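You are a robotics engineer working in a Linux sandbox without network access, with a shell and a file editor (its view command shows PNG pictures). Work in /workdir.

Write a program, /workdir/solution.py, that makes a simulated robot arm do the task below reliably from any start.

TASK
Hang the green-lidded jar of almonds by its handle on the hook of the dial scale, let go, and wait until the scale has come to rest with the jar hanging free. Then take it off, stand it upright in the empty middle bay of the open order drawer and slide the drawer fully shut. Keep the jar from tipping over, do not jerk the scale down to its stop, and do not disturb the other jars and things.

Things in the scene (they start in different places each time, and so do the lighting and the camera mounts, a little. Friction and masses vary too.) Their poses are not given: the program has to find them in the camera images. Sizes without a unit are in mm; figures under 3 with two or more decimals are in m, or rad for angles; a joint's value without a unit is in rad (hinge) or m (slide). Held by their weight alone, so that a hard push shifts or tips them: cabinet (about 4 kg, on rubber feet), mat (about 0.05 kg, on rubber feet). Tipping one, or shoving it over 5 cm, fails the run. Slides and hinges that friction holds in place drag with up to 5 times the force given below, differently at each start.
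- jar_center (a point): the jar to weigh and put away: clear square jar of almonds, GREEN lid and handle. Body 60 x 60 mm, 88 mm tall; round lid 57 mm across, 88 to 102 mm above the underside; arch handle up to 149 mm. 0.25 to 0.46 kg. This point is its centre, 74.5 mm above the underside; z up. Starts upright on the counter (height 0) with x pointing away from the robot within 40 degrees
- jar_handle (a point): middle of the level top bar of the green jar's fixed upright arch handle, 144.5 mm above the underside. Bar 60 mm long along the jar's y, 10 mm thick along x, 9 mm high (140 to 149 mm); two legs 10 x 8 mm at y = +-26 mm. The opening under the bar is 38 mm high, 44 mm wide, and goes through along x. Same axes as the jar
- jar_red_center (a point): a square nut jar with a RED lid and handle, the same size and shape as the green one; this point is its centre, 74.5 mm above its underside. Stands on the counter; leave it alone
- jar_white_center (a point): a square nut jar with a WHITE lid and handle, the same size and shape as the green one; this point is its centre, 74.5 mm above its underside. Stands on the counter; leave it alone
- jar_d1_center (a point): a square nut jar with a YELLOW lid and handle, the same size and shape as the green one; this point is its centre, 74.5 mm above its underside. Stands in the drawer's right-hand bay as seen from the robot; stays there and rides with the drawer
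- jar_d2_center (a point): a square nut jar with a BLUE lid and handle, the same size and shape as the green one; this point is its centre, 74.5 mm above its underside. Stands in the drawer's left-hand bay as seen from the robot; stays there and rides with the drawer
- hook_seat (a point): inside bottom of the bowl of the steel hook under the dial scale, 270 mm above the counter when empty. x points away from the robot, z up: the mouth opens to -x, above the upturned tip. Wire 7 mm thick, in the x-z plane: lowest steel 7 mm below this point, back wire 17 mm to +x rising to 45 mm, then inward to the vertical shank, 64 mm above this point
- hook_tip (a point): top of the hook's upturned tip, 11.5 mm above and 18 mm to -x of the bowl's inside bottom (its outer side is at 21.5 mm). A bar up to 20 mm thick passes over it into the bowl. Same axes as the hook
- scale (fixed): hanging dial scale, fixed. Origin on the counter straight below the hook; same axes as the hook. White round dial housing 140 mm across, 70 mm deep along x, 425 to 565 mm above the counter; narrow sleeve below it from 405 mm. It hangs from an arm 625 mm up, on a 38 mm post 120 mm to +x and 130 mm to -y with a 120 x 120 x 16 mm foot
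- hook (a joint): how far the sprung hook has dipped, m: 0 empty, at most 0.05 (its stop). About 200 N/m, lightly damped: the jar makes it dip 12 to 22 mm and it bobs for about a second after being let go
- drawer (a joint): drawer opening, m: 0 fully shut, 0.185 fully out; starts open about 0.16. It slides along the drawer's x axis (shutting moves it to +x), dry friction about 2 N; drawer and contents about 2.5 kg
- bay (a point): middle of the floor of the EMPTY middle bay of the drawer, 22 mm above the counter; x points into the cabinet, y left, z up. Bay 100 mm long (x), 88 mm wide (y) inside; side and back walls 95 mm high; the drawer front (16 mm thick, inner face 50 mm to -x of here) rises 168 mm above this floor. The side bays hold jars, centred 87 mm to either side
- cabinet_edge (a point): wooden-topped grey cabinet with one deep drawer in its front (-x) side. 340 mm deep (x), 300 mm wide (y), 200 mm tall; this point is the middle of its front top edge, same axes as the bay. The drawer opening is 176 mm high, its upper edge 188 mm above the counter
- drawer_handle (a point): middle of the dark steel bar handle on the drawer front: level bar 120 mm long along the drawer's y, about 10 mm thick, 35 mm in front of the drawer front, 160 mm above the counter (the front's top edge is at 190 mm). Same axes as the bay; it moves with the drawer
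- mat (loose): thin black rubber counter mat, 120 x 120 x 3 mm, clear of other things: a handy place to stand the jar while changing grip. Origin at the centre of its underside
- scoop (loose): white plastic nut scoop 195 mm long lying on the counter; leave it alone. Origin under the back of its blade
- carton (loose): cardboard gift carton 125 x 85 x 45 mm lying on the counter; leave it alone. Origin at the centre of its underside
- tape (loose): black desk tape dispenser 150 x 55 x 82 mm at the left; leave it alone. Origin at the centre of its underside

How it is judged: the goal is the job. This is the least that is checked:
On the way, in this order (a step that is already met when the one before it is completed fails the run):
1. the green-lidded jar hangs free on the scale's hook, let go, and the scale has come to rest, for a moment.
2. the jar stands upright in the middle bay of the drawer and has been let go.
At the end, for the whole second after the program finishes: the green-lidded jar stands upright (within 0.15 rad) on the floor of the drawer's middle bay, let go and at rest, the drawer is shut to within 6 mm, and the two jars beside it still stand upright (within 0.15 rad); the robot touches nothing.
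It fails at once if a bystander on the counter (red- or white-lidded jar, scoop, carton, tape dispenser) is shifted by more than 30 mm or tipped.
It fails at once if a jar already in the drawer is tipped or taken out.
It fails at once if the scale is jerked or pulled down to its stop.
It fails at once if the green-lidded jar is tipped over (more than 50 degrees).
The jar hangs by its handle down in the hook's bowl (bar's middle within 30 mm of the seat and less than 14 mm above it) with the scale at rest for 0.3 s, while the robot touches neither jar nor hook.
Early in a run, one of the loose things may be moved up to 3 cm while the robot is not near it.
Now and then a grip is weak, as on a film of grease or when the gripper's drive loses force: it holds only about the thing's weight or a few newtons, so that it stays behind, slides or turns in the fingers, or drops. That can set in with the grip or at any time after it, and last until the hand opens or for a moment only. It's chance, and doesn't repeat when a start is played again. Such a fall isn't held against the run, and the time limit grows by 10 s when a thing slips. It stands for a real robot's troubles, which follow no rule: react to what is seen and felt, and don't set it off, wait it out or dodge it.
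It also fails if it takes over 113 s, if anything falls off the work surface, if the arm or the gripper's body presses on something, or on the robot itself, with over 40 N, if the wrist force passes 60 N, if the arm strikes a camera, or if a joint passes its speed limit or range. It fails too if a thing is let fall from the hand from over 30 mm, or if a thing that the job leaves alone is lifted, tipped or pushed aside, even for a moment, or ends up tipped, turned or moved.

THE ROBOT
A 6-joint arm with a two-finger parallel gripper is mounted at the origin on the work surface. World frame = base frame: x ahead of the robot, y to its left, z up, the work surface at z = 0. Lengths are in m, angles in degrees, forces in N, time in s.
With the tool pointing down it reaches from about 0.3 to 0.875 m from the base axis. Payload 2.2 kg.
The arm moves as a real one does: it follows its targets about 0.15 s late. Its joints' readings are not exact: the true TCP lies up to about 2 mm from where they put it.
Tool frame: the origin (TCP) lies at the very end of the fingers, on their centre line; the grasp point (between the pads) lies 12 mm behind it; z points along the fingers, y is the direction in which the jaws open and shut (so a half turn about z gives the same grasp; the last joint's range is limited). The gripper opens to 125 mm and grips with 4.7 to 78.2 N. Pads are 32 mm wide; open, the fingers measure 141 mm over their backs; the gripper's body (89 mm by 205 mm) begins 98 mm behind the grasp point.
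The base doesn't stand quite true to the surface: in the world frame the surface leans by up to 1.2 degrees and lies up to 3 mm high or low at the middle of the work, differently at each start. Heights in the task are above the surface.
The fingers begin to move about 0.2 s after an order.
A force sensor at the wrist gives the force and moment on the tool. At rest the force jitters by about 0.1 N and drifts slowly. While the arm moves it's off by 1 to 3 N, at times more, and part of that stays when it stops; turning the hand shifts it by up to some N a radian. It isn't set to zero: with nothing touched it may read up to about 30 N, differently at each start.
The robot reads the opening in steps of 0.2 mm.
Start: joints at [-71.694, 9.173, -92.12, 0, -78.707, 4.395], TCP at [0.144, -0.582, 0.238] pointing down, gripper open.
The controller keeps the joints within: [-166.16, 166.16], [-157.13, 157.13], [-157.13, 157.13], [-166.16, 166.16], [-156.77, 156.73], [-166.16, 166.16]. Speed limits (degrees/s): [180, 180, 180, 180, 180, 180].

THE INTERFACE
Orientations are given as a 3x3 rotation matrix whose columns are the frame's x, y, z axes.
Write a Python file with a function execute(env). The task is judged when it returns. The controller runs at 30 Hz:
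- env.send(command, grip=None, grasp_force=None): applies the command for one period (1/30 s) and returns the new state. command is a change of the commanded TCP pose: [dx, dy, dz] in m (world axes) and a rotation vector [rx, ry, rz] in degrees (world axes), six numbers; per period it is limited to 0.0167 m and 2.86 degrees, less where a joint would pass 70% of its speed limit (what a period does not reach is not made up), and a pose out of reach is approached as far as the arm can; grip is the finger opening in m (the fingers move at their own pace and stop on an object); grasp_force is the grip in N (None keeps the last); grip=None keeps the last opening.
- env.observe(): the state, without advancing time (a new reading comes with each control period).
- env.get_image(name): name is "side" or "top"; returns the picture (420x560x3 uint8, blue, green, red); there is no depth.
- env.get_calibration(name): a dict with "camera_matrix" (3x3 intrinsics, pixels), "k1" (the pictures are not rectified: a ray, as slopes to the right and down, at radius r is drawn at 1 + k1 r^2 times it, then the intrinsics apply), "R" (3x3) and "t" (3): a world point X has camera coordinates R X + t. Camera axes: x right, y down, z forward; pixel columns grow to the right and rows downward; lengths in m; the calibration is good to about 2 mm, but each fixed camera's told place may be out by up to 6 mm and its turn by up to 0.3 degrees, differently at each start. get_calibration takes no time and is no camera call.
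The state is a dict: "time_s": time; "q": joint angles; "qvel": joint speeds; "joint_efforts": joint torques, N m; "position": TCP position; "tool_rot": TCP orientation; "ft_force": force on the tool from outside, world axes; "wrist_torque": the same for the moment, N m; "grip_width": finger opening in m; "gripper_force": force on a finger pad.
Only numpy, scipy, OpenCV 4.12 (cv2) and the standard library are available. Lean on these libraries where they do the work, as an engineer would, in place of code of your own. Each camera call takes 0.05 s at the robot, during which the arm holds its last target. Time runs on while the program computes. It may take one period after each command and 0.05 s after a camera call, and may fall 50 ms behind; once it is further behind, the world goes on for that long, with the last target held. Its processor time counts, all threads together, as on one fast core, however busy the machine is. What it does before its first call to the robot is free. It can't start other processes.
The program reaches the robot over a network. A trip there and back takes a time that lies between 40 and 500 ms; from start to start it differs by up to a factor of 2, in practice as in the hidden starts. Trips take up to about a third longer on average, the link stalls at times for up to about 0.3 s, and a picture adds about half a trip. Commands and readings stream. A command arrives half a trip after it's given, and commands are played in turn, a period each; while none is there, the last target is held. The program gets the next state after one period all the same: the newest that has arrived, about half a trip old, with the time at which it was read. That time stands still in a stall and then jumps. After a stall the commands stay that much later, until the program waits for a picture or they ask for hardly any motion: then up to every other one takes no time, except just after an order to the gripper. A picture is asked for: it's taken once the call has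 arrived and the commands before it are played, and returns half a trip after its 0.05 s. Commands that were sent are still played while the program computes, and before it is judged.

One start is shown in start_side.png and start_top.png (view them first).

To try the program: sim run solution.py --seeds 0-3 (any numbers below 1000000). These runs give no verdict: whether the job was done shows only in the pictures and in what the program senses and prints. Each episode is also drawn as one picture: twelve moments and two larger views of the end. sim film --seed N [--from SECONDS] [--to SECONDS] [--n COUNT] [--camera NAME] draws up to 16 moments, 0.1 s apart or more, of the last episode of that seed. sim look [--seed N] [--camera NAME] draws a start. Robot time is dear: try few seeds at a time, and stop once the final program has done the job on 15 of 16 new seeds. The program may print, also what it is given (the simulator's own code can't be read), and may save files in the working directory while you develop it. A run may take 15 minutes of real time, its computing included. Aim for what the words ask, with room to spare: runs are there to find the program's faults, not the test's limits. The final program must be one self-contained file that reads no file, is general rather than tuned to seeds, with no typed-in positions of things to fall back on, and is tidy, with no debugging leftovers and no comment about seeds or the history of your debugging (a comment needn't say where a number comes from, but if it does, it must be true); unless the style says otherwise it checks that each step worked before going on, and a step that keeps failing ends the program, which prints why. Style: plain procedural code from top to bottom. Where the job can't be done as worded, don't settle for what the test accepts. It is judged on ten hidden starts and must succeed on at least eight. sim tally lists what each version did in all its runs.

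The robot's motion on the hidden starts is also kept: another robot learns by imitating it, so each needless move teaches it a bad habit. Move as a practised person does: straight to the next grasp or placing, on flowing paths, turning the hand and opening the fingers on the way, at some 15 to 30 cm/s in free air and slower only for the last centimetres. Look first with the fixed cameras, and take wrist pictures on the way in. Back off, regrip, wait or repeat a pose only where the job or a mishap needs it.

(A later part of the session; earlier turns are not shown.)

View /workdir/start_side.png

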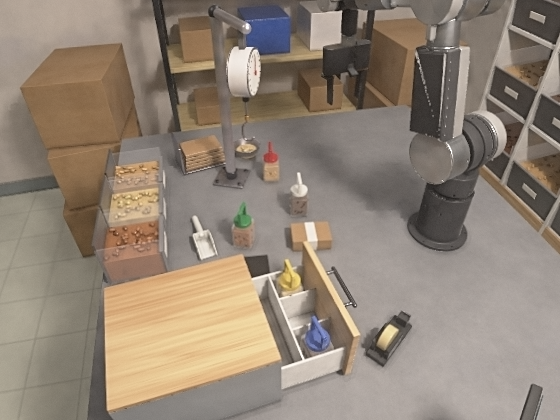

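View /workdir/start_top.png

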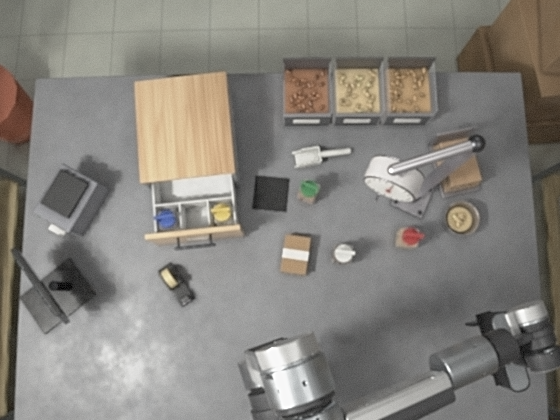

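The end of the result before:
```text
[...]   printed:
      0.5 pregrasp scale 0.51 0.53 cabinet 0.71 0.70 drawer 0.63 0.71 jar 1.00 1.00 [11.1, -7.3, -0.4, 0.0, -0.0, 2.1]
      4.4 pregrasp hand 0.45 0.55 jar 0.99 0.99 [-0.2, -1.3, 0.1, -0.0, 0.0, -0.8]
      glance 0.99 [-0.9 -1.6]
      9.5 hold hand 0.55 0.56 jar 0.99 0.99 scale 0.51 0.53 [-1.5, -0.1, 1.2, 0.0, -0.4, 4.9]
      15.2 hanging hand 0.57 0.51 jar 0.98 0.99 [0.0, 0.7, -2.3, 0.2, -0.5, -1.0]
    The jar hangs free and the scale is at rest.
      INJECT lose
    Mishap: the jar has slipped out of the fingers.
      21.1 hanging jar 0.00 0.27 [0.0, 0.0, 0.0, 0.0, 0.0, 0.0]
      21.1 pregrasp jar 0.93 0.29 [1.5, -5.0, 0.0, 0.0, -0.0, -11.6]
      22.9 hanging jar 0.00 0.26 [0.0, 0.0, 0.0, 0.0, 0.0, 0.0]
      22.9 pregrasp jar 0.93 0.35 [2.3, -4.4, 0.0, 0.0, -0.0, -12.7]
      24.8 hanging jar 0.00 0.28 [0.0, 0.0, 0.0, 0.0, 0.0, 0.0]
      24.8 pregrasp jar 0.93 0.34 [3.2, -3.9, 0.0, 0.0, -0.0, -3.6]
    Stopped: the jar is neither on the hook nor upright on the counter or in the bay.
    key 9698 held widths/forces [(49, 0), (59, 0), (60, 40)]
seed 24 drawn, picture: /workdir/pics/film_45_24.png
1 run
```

```bash
cd /workdir; sim film --seed 24 --from 17.6 --to 19.1 --n 16
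```

```text
picture: /workdir/pics/part_15_24.png
```

View /workdir/pics/film_45_24.png

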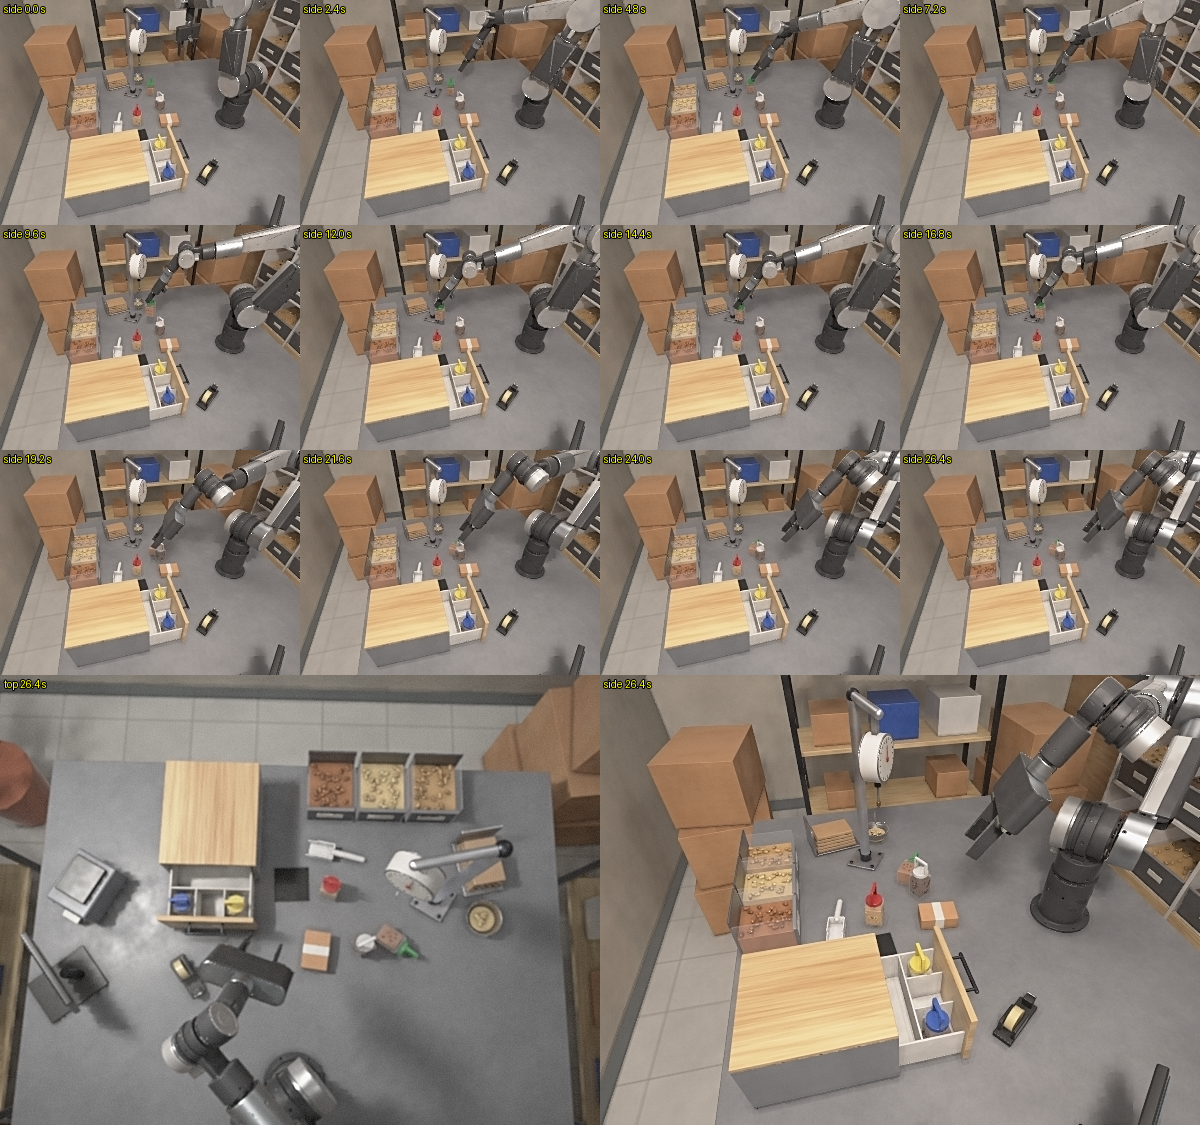

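```bash
cd /workdir; awk 'length>120{print FILENAME": "FNR": "length}' solution.py; sed -n '/finding things without a guess/,$p' solution.py
```

```text
# ---------------------------------------------------------------- finding things without a guess

def guess_scale(scene, pictures):
    """Try each small red spot as the hub of the dial's needle, at every heading that faces the robot."""
    cam, maps = camera(scene, "top"), pictures["top"]
    redness = blur(maps["red"], 1)
    broad = cv2.morphologyEx(redness, cv2.MORPH_OPEN, np.ones((11, 11)))
    spots = (redness - broad) * (cv2.dilate(broad, np.ones((11, 11))) < 14)

    def score(view, place, reach):
        _, pixels, normals = outline(camera(scene, view), "scale", flat_frame(*place))
        return best_shift(pictures[view], pixels[::2], normals[::2], reach)[1] if len(pixels) > 150 else 0.0

    candidates = []
    for pixel in peaks(spots, 1, 10):
        hub = point_at_height(cam, pixel, NEEDLE_HUB[2])
        places = [(*(hub - apply(flat_frame(0, 0, yaw), NEEDLE_HUB))[:2], yaw)
                  for yaw in np.arctan2(hub[1], hub[0]) + np.arange(-40, 41, 4) * DEG]
        candidates.append(max(places, key=lambda place: score("top", place, 2)))
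    best = max(candidates, key=lambda place: score("top", place, 3) + score("side", place, 6))
    restart(scene, "scale", best, SPREAD["scale"])


def guess_drawer(scene, pictures):
    """The blue and yellow lids flank the bay; the cabinet stands behind it by the drawer's opening."""
    cam, maps = camera(scene, "top"), pictures["top"]
    blue = point_at_height(cam, peaks(maps["blue"], 4)[0], SHUT_BAY[2, 3] + LID[2])
    around = [frame(blue, (0, 0, turn * DEG)) @ offset(y=-174) for turn in range(-40, 41, 5)]
    ring = np.zeros_like(maps["yellow"])
    cv2.polylines(ring, [project(cam, np.array(around)[:, :3, 3]).astype(np.int32)], False, 1, thickness=28)
    yellow = point_at_height(cam, peaks(maps["yellow"] * ring, 4)[0], blue[2])
    bay, left = (blue + yellow) / 2, blue - yellow
    tries = []
    for yaw in np.arctan2(-left[0], left[1]) + np.arange(-6, 6.1, 1.5) * DEG:
        for opening in np.arange(135, 186, 10) * MM:
            pose = flat_frame(bay[0], bay[1], yaw) @ frame((opening - SHUT_BAY[0, 3], 0, 0))
            _, pixels, normals = outline(cam, "cabinet", pose)
            tries.append((best_shift(maps, pixels[::2], normals[::2], 3)[1], *pose[:2, 3], yaw, opening))
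    best = max(tries)
    restart(scene, "cabinet", best[1:4], SPREAD["cabinet"])
    restart(scene, "drawer", best[4], SPREAD["drawer"])


def guess_standing_jar(scene, pictures, yaw=None):
    """Take the greenest spot as the lid of the jar on the counter; without a yaw, try headings all round."""
    bodies = poses(scene)
    lid = point_at_height(camera(scene, "top"), peaks(pictures["top"]["pure green"], 4)[0], LID[2])
    x, y, _ = apply(np.linalg.inv(bodies["counter"]), lid)
    if yaw is None:
        turns = np.arange(-80, 91, 10) * DEG
        scores = np.zeros(len(turns))
        for view in CAMERAS:
            maps, cam = pictures[view], camera(scene, view)
            shown = {part: bodies[part] for part in HAND_PARTS}
            shown["jar"] = radial = bodies["counter"] @ flat_frame(x, y, np.arctan2(y, x))
            for reach in (10, 0):
                shown["jar"] = fit_jar(maps, cam, shown, reach)[1]
            centred = frame(shown["jar"][:3, 3] - radial[:3, 3]) @ radial
            scores += [fit_jar(maps, cam, {**shown, "jar": centred @ flat_frame(0, 0, turn)}, 0, improve=False)[0]
                       for turn in turns]
        yaw = np.arctan2(y, x) + turns[scores.argmax()]
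    expect_jar(scene, "counter", flat_frame(x, y, yaw), STANDING)


def jar_seen(scores):
    return max(scores["jar"]) > 0.88 and min(scores["jar"]) > 0.75


def require_seen(scores, names):
    for name in names:
        if np.mean(scores[name]) < 0.38:
            raise Failure(f"the {name} cannot be made out in the pictures")


# ---------------------------------------------------------------- moving the arm

PERIOD = 1 / 30
FAST, BRISK, SLOW, CREEP = 0.27, 0.15, 0.055, 0.018  # m/s
TURN_RATE = 55 * DEG  # per second
WIDE, OPEN, NARROW, HANDLE_WIDTH, SQUEEZE = 124 * MM, 92 * MM, 76 * MM, 60 * MM, 40 * MM
GRIP_FORCE, WEAK_FORCE = 40, 27  # N


def step(robot, target=None):
    """Command one period, to target or holding still; notices a slipping or lost jar."""
    before = robot["target"]
    target = before if target is None else target
    turn = Rotation.from_matrix(target[:3, :3] @ before[:3, :3].T).as_rotvec(degrees=True)
    robot["target"] = target
    robot["state"] = robot["env"].send(np.r_[target[:3, 3] - before[:3, 3], turn],
                                       grip=robot["grip"], grasp_force=GRIP_FORCE)
    if robot["holding"] and robot["state"]["grip_width"] < HANDLE_WIDTH - 10 * MM:
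        raise Mishap("the jar has slipped out of the fingers")
    if robot["gripped_at"] is not None:
        lifted = target[:3, 3] - robot["gripped_at"][:3, 3]
        if np.hypot(*lifted[:2]) > 7 * MM or lifted[2] > 70 * MM:
            robot["gripped_at"] = None
        elif robot["state"]["gripper_force"] < WEAK_FORCE:
            raise WeakGrip
    return robot["state"]


def glide(robot, path, force_limit=np.inf):
    """Move through (tool pose, speed) waypoints in one smooth motion with rounded corners.

    Stops early and returns False when the wrist force changes by more than force_limit.
    """
    start = Rotation.from_matrix(robot["target"][:3, :3])
    knots, times = [np.r_[robot["target"][:3, 3], 0, 0, 0]], [0]
    for pose, speed in path:
        knots.append(np.r_[pose[:3, 3], (Rotation.from_matrix(pose[:3, :3]) * start.inv()).as_rotvec()])
        length, angle = np.linalg.norm((knots[-1] - knots[-2]).reshape(2, 3), axis=1)
        times.append(times[-1] + max(length / speed, angle / TURN_RATE, 1e-3))
    window = np.hanning(15)[1:-1]
    ticks = np.arange(2 - len(window), times[-1] / PERIOD + len(window)) * PERIOD
    track = np.column_stack([np.convolve(np.interp(ticks, times, values), window / window.sum(), "valid")
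                             for values in np.transpose(knots)])
    force_at_start = robot["state"]["ft_force"]
    for point in track:
        pose = frame(point[:3], point[3:])
        pose[:3, :3] = pose[:3, :3] @ start.as_matrix()
        if np.linalg.norm(step(robot, pose)["ft_force"] - force_at_start) > force_limit:
            return False
    return True


def wait_until(robot, done, timeout):
    """Hold still until done(state) is true, or for timeout seconds."""
    return any(done(step(robot)) for _ in range(round(timeout / PERIOD)))


def arrive(robot):
    """Wait for the lagging arm to catch up with its target."""
    wait_until(robot, lambda state: np.abs(state["qvel"]).max() < 1.5
               and np.linalg.norm(state["position"] - robot["target"][:3, 3]) < 6 * MM, 1.0)


def look(robot, scene):
    """Pictures from both cameras with the arm at rest, and the hand's pose to go with them."""
    images = {name: robot["env"].get_image(name) for name in CAMERAS}
    robot["state"] = robot["env"].observe()
    robot["target"] = scene["tool"] = tool_pose(robot["state"])
    scene["width"] = robot["state"]["grip_width"]
    restart(scene, "hand", scene["x"][PART["hand"]] / 2, SPREAD["hand"])
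    return {name: feature_maps(image) for name, image in images.items()}


def reading_for(scene, hand):
    """The tool pose to command so that the hand truly comes to the given pose."""
    return frame(-scene["x"][PART["hand"]]) @ hand


def close_fingers(robot):
    robot["grip"] = SQUEEZE
    wait_until(robot, lambda state: state["gripper_force"] > 3 or state["grip_width"] < SQUEEZE + 5 * MM, 2.5)
    wait_until(robot, lambda state: state["gripper_force"] > WEAK_FORCE, 0.6)
    if abs(robot["state"]["grip_width"] - HANDLE_WIDTH) > 4 * MM:
        raise Mishap("the fingers did not close on the handle")
    robot["holding"], robot["gripped_at"] = True, robot["target"]


def let_go(robot, opening):
    robot["holding"], robot["gripped_at"], robot["grip"] = False, None, opening
    if not wait_until(robot, lambda state: state["grip_width"] > opening - 3 * MM, 3.0):
        raise Failure("the fingers do not open")


def carry(robot, scene, path, force_limit):
    """Like glide, for a path of the held jar. If the grip is weak at lift-off, put the jar back and grip afresh."""
    bodies = poses(scene)
    hold = between(bodies["jar"], bodies["hand"])
    path = [(reading_for(scene, jar @ hold), speed) for jar, speed in path]
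    for _ in range(4):
        try:
            return glide(robot, path, force_limit)
        except WeakGrip:
            print("The grip is weak: gripping afresh.")
            start, robot["gripped_at"] = robot["gripped_at"], None
            glide(robot, [(start, SLOW)], 14)
            let_go(robot, NARROW)
            glide(robot, [(start, SLOW)])
            close_fingers(robot)
    let_go(robot, NARROW)
    raise Failure("the grip stays weak")


# ---------------------------------------------------------------- the steps of the job

GRASP = offset(z=138) @ slanted(58) @ offset(z=22)  # the hand in the jar's axes
STAND_OFF = offset(z=-64)  # back along the fingers, until their tips are just above the handle
SEAT = offset(z=270) @ UNDER_BAR  # the jar with its bar in the unloaded hook, in the scale's axes
THREAD = 21  # mm above SEAT, where the hook passes midway between bar and lid
DIP = 17  # mm that the hook is expected to sink
IN_BAY = offset(x=6)  # a little to the back, for room between the fingers and the drawer front
PUSH = offset(x=-101, z=138) @ slanted(80) @ offset(x=-21, z=22)  # fingers against the drawer's handle
STILL = 0.15  # px that a jar at rest may seem to move


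def on_hook(scene):
    bodies = poses(scene)
    x, y, z = between(bodies["scale"] @ SEAT @ BAR, bodies["jar"] @ BAR)[:3, 3] / MM
    return abs(x) < 10 and abs(y) < 22 and -32 < z < -2


def in_bay(scene):
    bodies = poses(scene)
    jar = between(bodies["drawer"], bodies["jar"])
    return np.all(np.abs(jar[:3, 3]) < np.array([28, 22, 9]) * MM) and jar[2, 2] > np.cos(0.15)


def on_counter(scene):
    bodies = poses(scene)
    return abs(between(bodies["counter"], bodies["jar"])[2, 3]) < 7 * MM


def survey(robot, scene):
    pictures = look(robot, scene)
    guess_scale(scene, pictures)
    guess_drawer(scene, pictures)
    guess_standing_jar(scene, pictures)
    scores = refine(scene, pictures, ["scale", "cabinet", "drawer", "jar"])
    require_seen(scores, ["scale", "cabinet", "drawer"])
    if max(scores["jar"]) < 0.85:
        raise Failure("the green jar is not to be seen on the counter")


def reach_in(robot, scene):
    """Slide the open fingers along their own axis to either side of the handle."""
    grasp = reading_for(scene, poses(scene)["jar"] @ GRASP)
    if not glide(robot, [(grasp @ STAND_OFF, BRISK), (grasp @ offset(z=-15), BRISK), (grasp, SLOW)], 12):
        raise Mishap("the hand touched something on the way to the handle")


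def grip_handle(robot, scene):
    """Close on the handle, check the grip, and take the jar as held from here on."""
    close_fingers(robot)
    scene["tool"] = tool_pose(robot["state"])
    bodies = poses(scene)
    held = between(bodies["hand"], bodies["jar"])
    off_centre = (held @ BAR)[1, 3]  # closing has pushed the handle to the middle of the jaws
    expect_jar(scene, "hand", frame((0, -off_centre, 0)) @ held, HELD)


def check_hold(robot, scene, also=()):
    """Look at how the jar sits in the fingers; returns how far it has slid down in them."""
    arrive(robot)
    restart(scene, "jar", scene["x"][PART["jar"]], HELD)
    scores = refine(scene, look(robot, scene), ["hand", "jar", *also])
    if not jar_seen(scores):
        wait_until(robot, lambda _: False, 0.5)  # a jar lost just now shows in the fingers' opening
        raise Failure("the fingers hold something, but the jar is not to be seen in them")
    departure = scene["x"][PART["jar"]]
    if abs(departure[2]) < 6 * MM:
        departure[2] /= 2  # so small a slide may as well be the pictures' error
    return -departure[2]


def roomy_opening(scene):
    """As wide as the cabinet allows, so that the fingers also clear a jar that is moved at the last moment."""
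    bodies = poses(scene)
    room = abs(between(bodies["cabinet"], bodies["jar"])[1, 3]) - 150 * MM
    return np.clip(2 * (room - 25 * MM), OPEN, WIDE)


def jar_has_moved(robot, scene):
    """One glance from above: does the jar no longer stand where it was last seen?"""
    maps = feature_maps(robot["env"].get_image("top"))
    scene["tool"] = tool_pose(robot["env"].observe())
    bodies = {name: pose for name, pose in poses(scene).items() if name in MODELS}
    score, pose = fit_jar(maps, camera(scene, "top"), bodies, 14)
    return score < 0.8 or np.linalg.norm(between(bodies["jar"], pose)[:2, 3]) > 6 * MM


def pick_up(robot, scene, retry):
    """Grip the jar on the counter; returns the path that lifts it."""
    robot["grip"] = roomy_opening(scene)
    ready = reading_for(scene, poses(scene)["jar"] @ GRASP @ STAND_OFF)
    # From afar the hand stays above the other jars until it is close; after a mishap, above the drawer too.
    far = np.linalg.norm(between(ready, robot["target"])[:2, 3]) > 0.12
    above = ready @ offset(z=-110 if retry else -40)
    glide(robot, [(above, FAST), (ready, BRISK)] if far else [(ready, FAST)])
    arrive(robot)
    for _ in range(2):  # the two cameras disagree if the jar is moved between their pictures
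        trial = copy.deepcopy(scene)
        pictures = look(robot, trial)
        guess_standing_jar(trial, pictures, heading(poses(scene)["jar"]))
        if jar_seen(refine(trial, pictures, ["hand", "jar"])):
            scene.update(trial)
            break
    else:
        raise Mishap("the jar is not standing where it was")
    robot["grip"] = min(robot["grip"], roomy_opening(scene))
    reach_in(robot, scene)
    if jar_has_moved(robot, scene):
        print("The jar has been moved.")
        restart(scene, "jar", scene["x"][PART["jar"]], STANDING * [2, 2, 1, 1, 1, 0.3])
        if not jar_seen(refine(scene, look(robot, scene), ["jar"])):
            raise Mishap("the jar is hidden by the hand")
        glide(robot, [(reading_for(scene, poses(scene)["jar"] @ GRASP), SLOW)])
    jar = poses(scene)["jar"]
    grip_handle(robot, scene)
    return [(jar @ offset(z=10), SLOW), (jar @ offset(z=60), FAST)]


def hang(robot, scene, lift):
    """Follow the lift, come round to the front of the hook, thread the handle on, lower it and let go."""
    bodies = poses(scene)
    seat = bodies["scale"] @ SEAT
    start = between(seat, bodies["jar"])
    x, y, _ = start[:3, 3] / MM
    path = [*lift, (seat @ offset(min(x, -90), 0.75 * y, 50) @ flat_frame(0, 0, heading(start) / 2), FAST),
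            (seat @ offset(-85, 0.1 * y, 48), FAST)]
    for _ in range(3):
        if not carry(robot, scene, [*path, (seat @ offset(x=-75, z=34), BRISK)], 30):
            raise Failure("the jar ran into something on the way to the hook")
        slid = check_hold(robot, scene, ["scale"])
        # If the jar has slid, the hand rides higher and has to lean further back to clear the dial.
        lean = BAR @ frame(turn=(0, -np.interp(slid, [10 * MM, 30 * MM], [0, 6 * DEG]), 0)) @ UNDER_BAR
        seat = poses(scene)["scale"] @ SEAT
        mouth, over = (seat @ offset(x=x, z=THREAD) @ lean for x in (-52, -1))
        if carry(robot, scene, [(mouth, BRISK), (over, SLOW), (seat, SLOW), (seat @ offset(z=-DIP), SLOW)], 16):
            let_go(robot, OPEN)
            expect_jar(scene, "scale", SEAT @ offset(z=-DIP), HANGING)
            return
        print("The handle caught on the hook.")
        scene["tool"] = robot["target"]
        depth = between(seat, poses(scene)["jar"])[0, 3] / MM
        path = [(seat @ offset(x=depth - 3, z=THREAD) @ lean, SLOW), (mouth, SLOW)]
    raise Failure("the handle keeps catching on the hook")


def wait_for_rest(robot, scene):
    """Watch the jar until it keeps still, and check that it hangs in the hook's bowl."""
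    env = robot["env"]
    # The wait is the time to see whether the cabinet still stands where it stood.
    pictures = look(robot, scene)
    guess_drawer(scene, pictures)
    require_seen(refine(scene, pictures, ["cabinet", "drawer"]), ["cabinet", "drawer"])
    body_and_lid = apply(poses(scene)["jar"], np.array([[0, 0, 40], [0, 0, 95]]) * MM)
    spots = project(camera(scene, "side"), body_and_lid).astype(np.float32)
    calm, deadline = [], robot["state"]["time_s"] + 30  # (time, picture) since the last movement
    while len(calm) < 3 or calm[-1][0] - calm[0][0] < 0.65:
        grey = cv2.cvtColor(env.get_image("side"), cv2.COLOR_BGR2GRAY)
        now = env.observe()["time_s"]
        if now > deadline:
            raise Failure("the scale does not come to rest")
        if calm:
            tracked = cv2.calcOpticalFlowPyrLK(calm[0][1], grey, spots, None, winSize=(15, 15), maxLevel=1)[0]
            if np.abs(tracked - spots).max() > STILL:
                calm = []
        calm.append((now, grey))
    if not (jar_seen(refine(scene, look(robot, scene), ["hand", "jar"])) and on_hook(scene)):
        raise Mishap("the jar does not hang in the hook's bowl")
    print("The jar hangs free and the scale is at rest.")


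def take_off_hook(robot, scene):
    """Grip the hanging jar; returns the path that lifts it out of the hook."""
    robot["grip"] = OPEN
    grasp = reading_for(scene, poses(scene)["jar"] @ GRASP)
    gap = np.linalg.norm(between(grasp, robot["target"])[:3, 3])
    if gap > 40 * MM:
        if gap > 110 * MM:
            glide(robot, [(grasp @ STAND_OFF, FAST)])
        reach_in(robot, scene)
    elif gap > 9 * MM:
        glide(robot, [(grasp, SLOW)])
    grip_handle(robot, scene)
    bodies = poses(scene)
    seat = bodies["scale"] @ SEAT
    seat = seat @ offset(y=between(seat, bodies["jar"] @ BAR)[1, 3] / MM)
    return [(seat, SLOW), (seat @ offset(x=-1, z=THREAD), SLOW), (seat @ offset(x=-25, z=THREAD), SLOW),
            (seat @ offset(x=-58, z=THREAD + 1), BRISK), (seat @ offset(-78, 25, 50), BRISK)]


def stand_in_bay(robot, scene, lift):
    """Follow the lift, carry the jar in over the drawer's side, and stand it in the middle bay."""
    spot = poses(scene)["drawer"] @ IN_BAY
    start = between(spot, lift[-1][0])
    x, y, _ = start[:3, 3] / MM
    share = min(230 / np.hypot(x, y), 1)
    path = [*lift, (spot @ offset(share * x, share * y, 200) @ flat_frame(0, 0, share * heading(start)), FAST),
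            (spot @ offset(z=195), FAST)]
    for _ in range(3):
        if not carry(robot, scene, [*path, (spot @ offset(z=130), BRISK)], 30):
            raise Failure("the jar ran into something on the way to the drawer")
        check_hold(robot, scene)
        spot = poses(scene)["drawer"] @ IN_BAY
        carry(robot, scene, [(spot @ offset(z=110), BRISK), (spot @ offset(z=30), BRISK),
                             (spot @ offset(z=5), SLOW), (spot, CREEP)], 14)
        scene["tool"] = robot["target"]
        if between(spot, poses(scene)["jar"])[2, 3] < 10 * MM:
            break
        print("The jar met something above the bay's floor.")
        path = []
    else:
        raise Failure("the jar does not go down into the bay")
    let_go(robot, NARROW)
    expect_jar(scene, "drawer", IN_BAY, PLACED)
    if not (jar_seen(refine(scene, look(robot, scene), ["hand", "jar"])) and in_bay(scene)):
        raise Mishap("the jar does not stand in the bay")
    print("The jar stands in the middle bay.")


def find_jar_again(robot, scene):
    """After a mishap: open the hand, draw it back, and return the body that now bears the jar."""
    let_go(robot, max(robot["grip"], NARROW))
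    backwards = -robot["target"][:3, 2] * (1, 1, 0)
    retreat = robot["target"] @ offset(z=-70)
    for _ in range(3):
        glide(robot, [(retreat, BRISK)])
        arrive(robot)
        pictures = look(robot, scene)
        for place, is_there in (("scale", on_hook), ("drawer", in_bay), ("counter", on_counter)):
            trial = copy.deepcopy(scene)
            if place == "scale":
                expect_jar(trial, place, SEAT @ offset(z=-DIP), 2 * HANGING)
            elif place == "drawer":
                expect_jar(trial, place, IN_BAY, 2 * PLACED)
            else:
                guess_standing_jar(trial, pictures)
            if jar_seen(refine(trial, pictures, ["jar"])) and is_there(trial):
                scene.update(trial)
                return place
        retreat = frame(60 * MM * backwards / np.linalg.norm(backwards)) @ retreat
    raise Failure("the jar is neither on the hook nor upright on the counter or in the bay")


def weigh_and_stow(robot, scene):
    """Take the jar by way of the hook to the bay; after a mishap, carry on from wherever it is."""
    place, weighed = "counter", False
    for attempt in range(5):
        try:
            if place == "counter":
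                lift = pick_up(robot, scene, retry=attempt > 0)
                if weighed:
                    lift.append((lift[-1][0] @ offset(x=-70, z=130), FAST))
                else:
                    hang(robot, scene, lift)
                    place = "scale"
            if place == "scale":
                wait_for_rest(robot, scene)
                weighed = True
                lift = take_off_hook(robot, scene)
            if place != "drawer":
                stand_in_bay(robot, scene, lift)
            elif not weighed:
                raise Failure("the jar has fallen into the drawer before being weighed")
            return
        except Mishap as mishap:
            print(f"Mishap: {mishap}.")
            place = find_jar_again(robot, scene)
    raise Failure("handling the jar keeps going wrong")


def shut_drawer(robot, scene):
    """Come down in front of the drawer's handle, push it home, draw back and check."""
    shut = poses(scene)["cabinet"] @ SHUT_BAY

    def pushing(x, z=0):
        """Tool pose for pushing, x mm beyond the shut drawer's handle and z mm above it."""
        return reading_for(scene, shut @ offset(x=x, z=z) @ PUSH)

    opening = scene["x"][PART["drawer"]][0] / MM
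    path = [(pushing(-opening - 22, 72), FAST)]
    if between(shut, robot["target"])[2, 3] < 170 * MM:
        path = [(offset(z=25) @ robot["target"], BRISK), (offset(z=50) @ robot["target"] @ offset(z=-50), FAST), *path]
    # The arm is springy, so aiming a little beyond the stop presses the drawer home gently.
    for beyond in (4, 7, 10):
        path += [(pushing(-opening - 14), BRISK), (pushing(min(6 - opening, -3)), SLOW)]
        if opening > 30:
            path.append((pushing(-22), BRISK))
        glide(robot, [*path, (pushing(-3), SLOW), (pushing(beyond), CREEP)], 32)
        wait_until(robot, lambda _: False, 0.3)
        opening = max(between(shut, pushing(0))[0, 3] - between(shut, tool_pose(robot["state"]))[0, 3], 0) / MM
        glide(robot, [(pushing(-opening - 10), SLOW), (pushing(-opening - 45, 20), BRISK)])
        arrive(robot)
        restart(scene, "drawer", opening * MM, [5 * MM])
        require_seen(refine(scene, look(robot, scene), ["drawer"]), ["drawer"])
        opening = scene["x"][PART["drawer"]][0] / MM
        if opening < 3:
            print("The drawer is shut.")
            return
        path = []
    raise Failure(f"the drawer stays {opening:.0f} mm open")


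def execute(env):
    robot = {"env": env, "grip": WIDE, "holding": False, "gripped_at": None}
    scene = new_scene(env)
    try:
        survey(robot, scene)
        weigh_and_stow(robot, scene)
        shut_drawer(robot, scene)
    except Failure as reason:
        print(f"Stopped: {reason}.")
```

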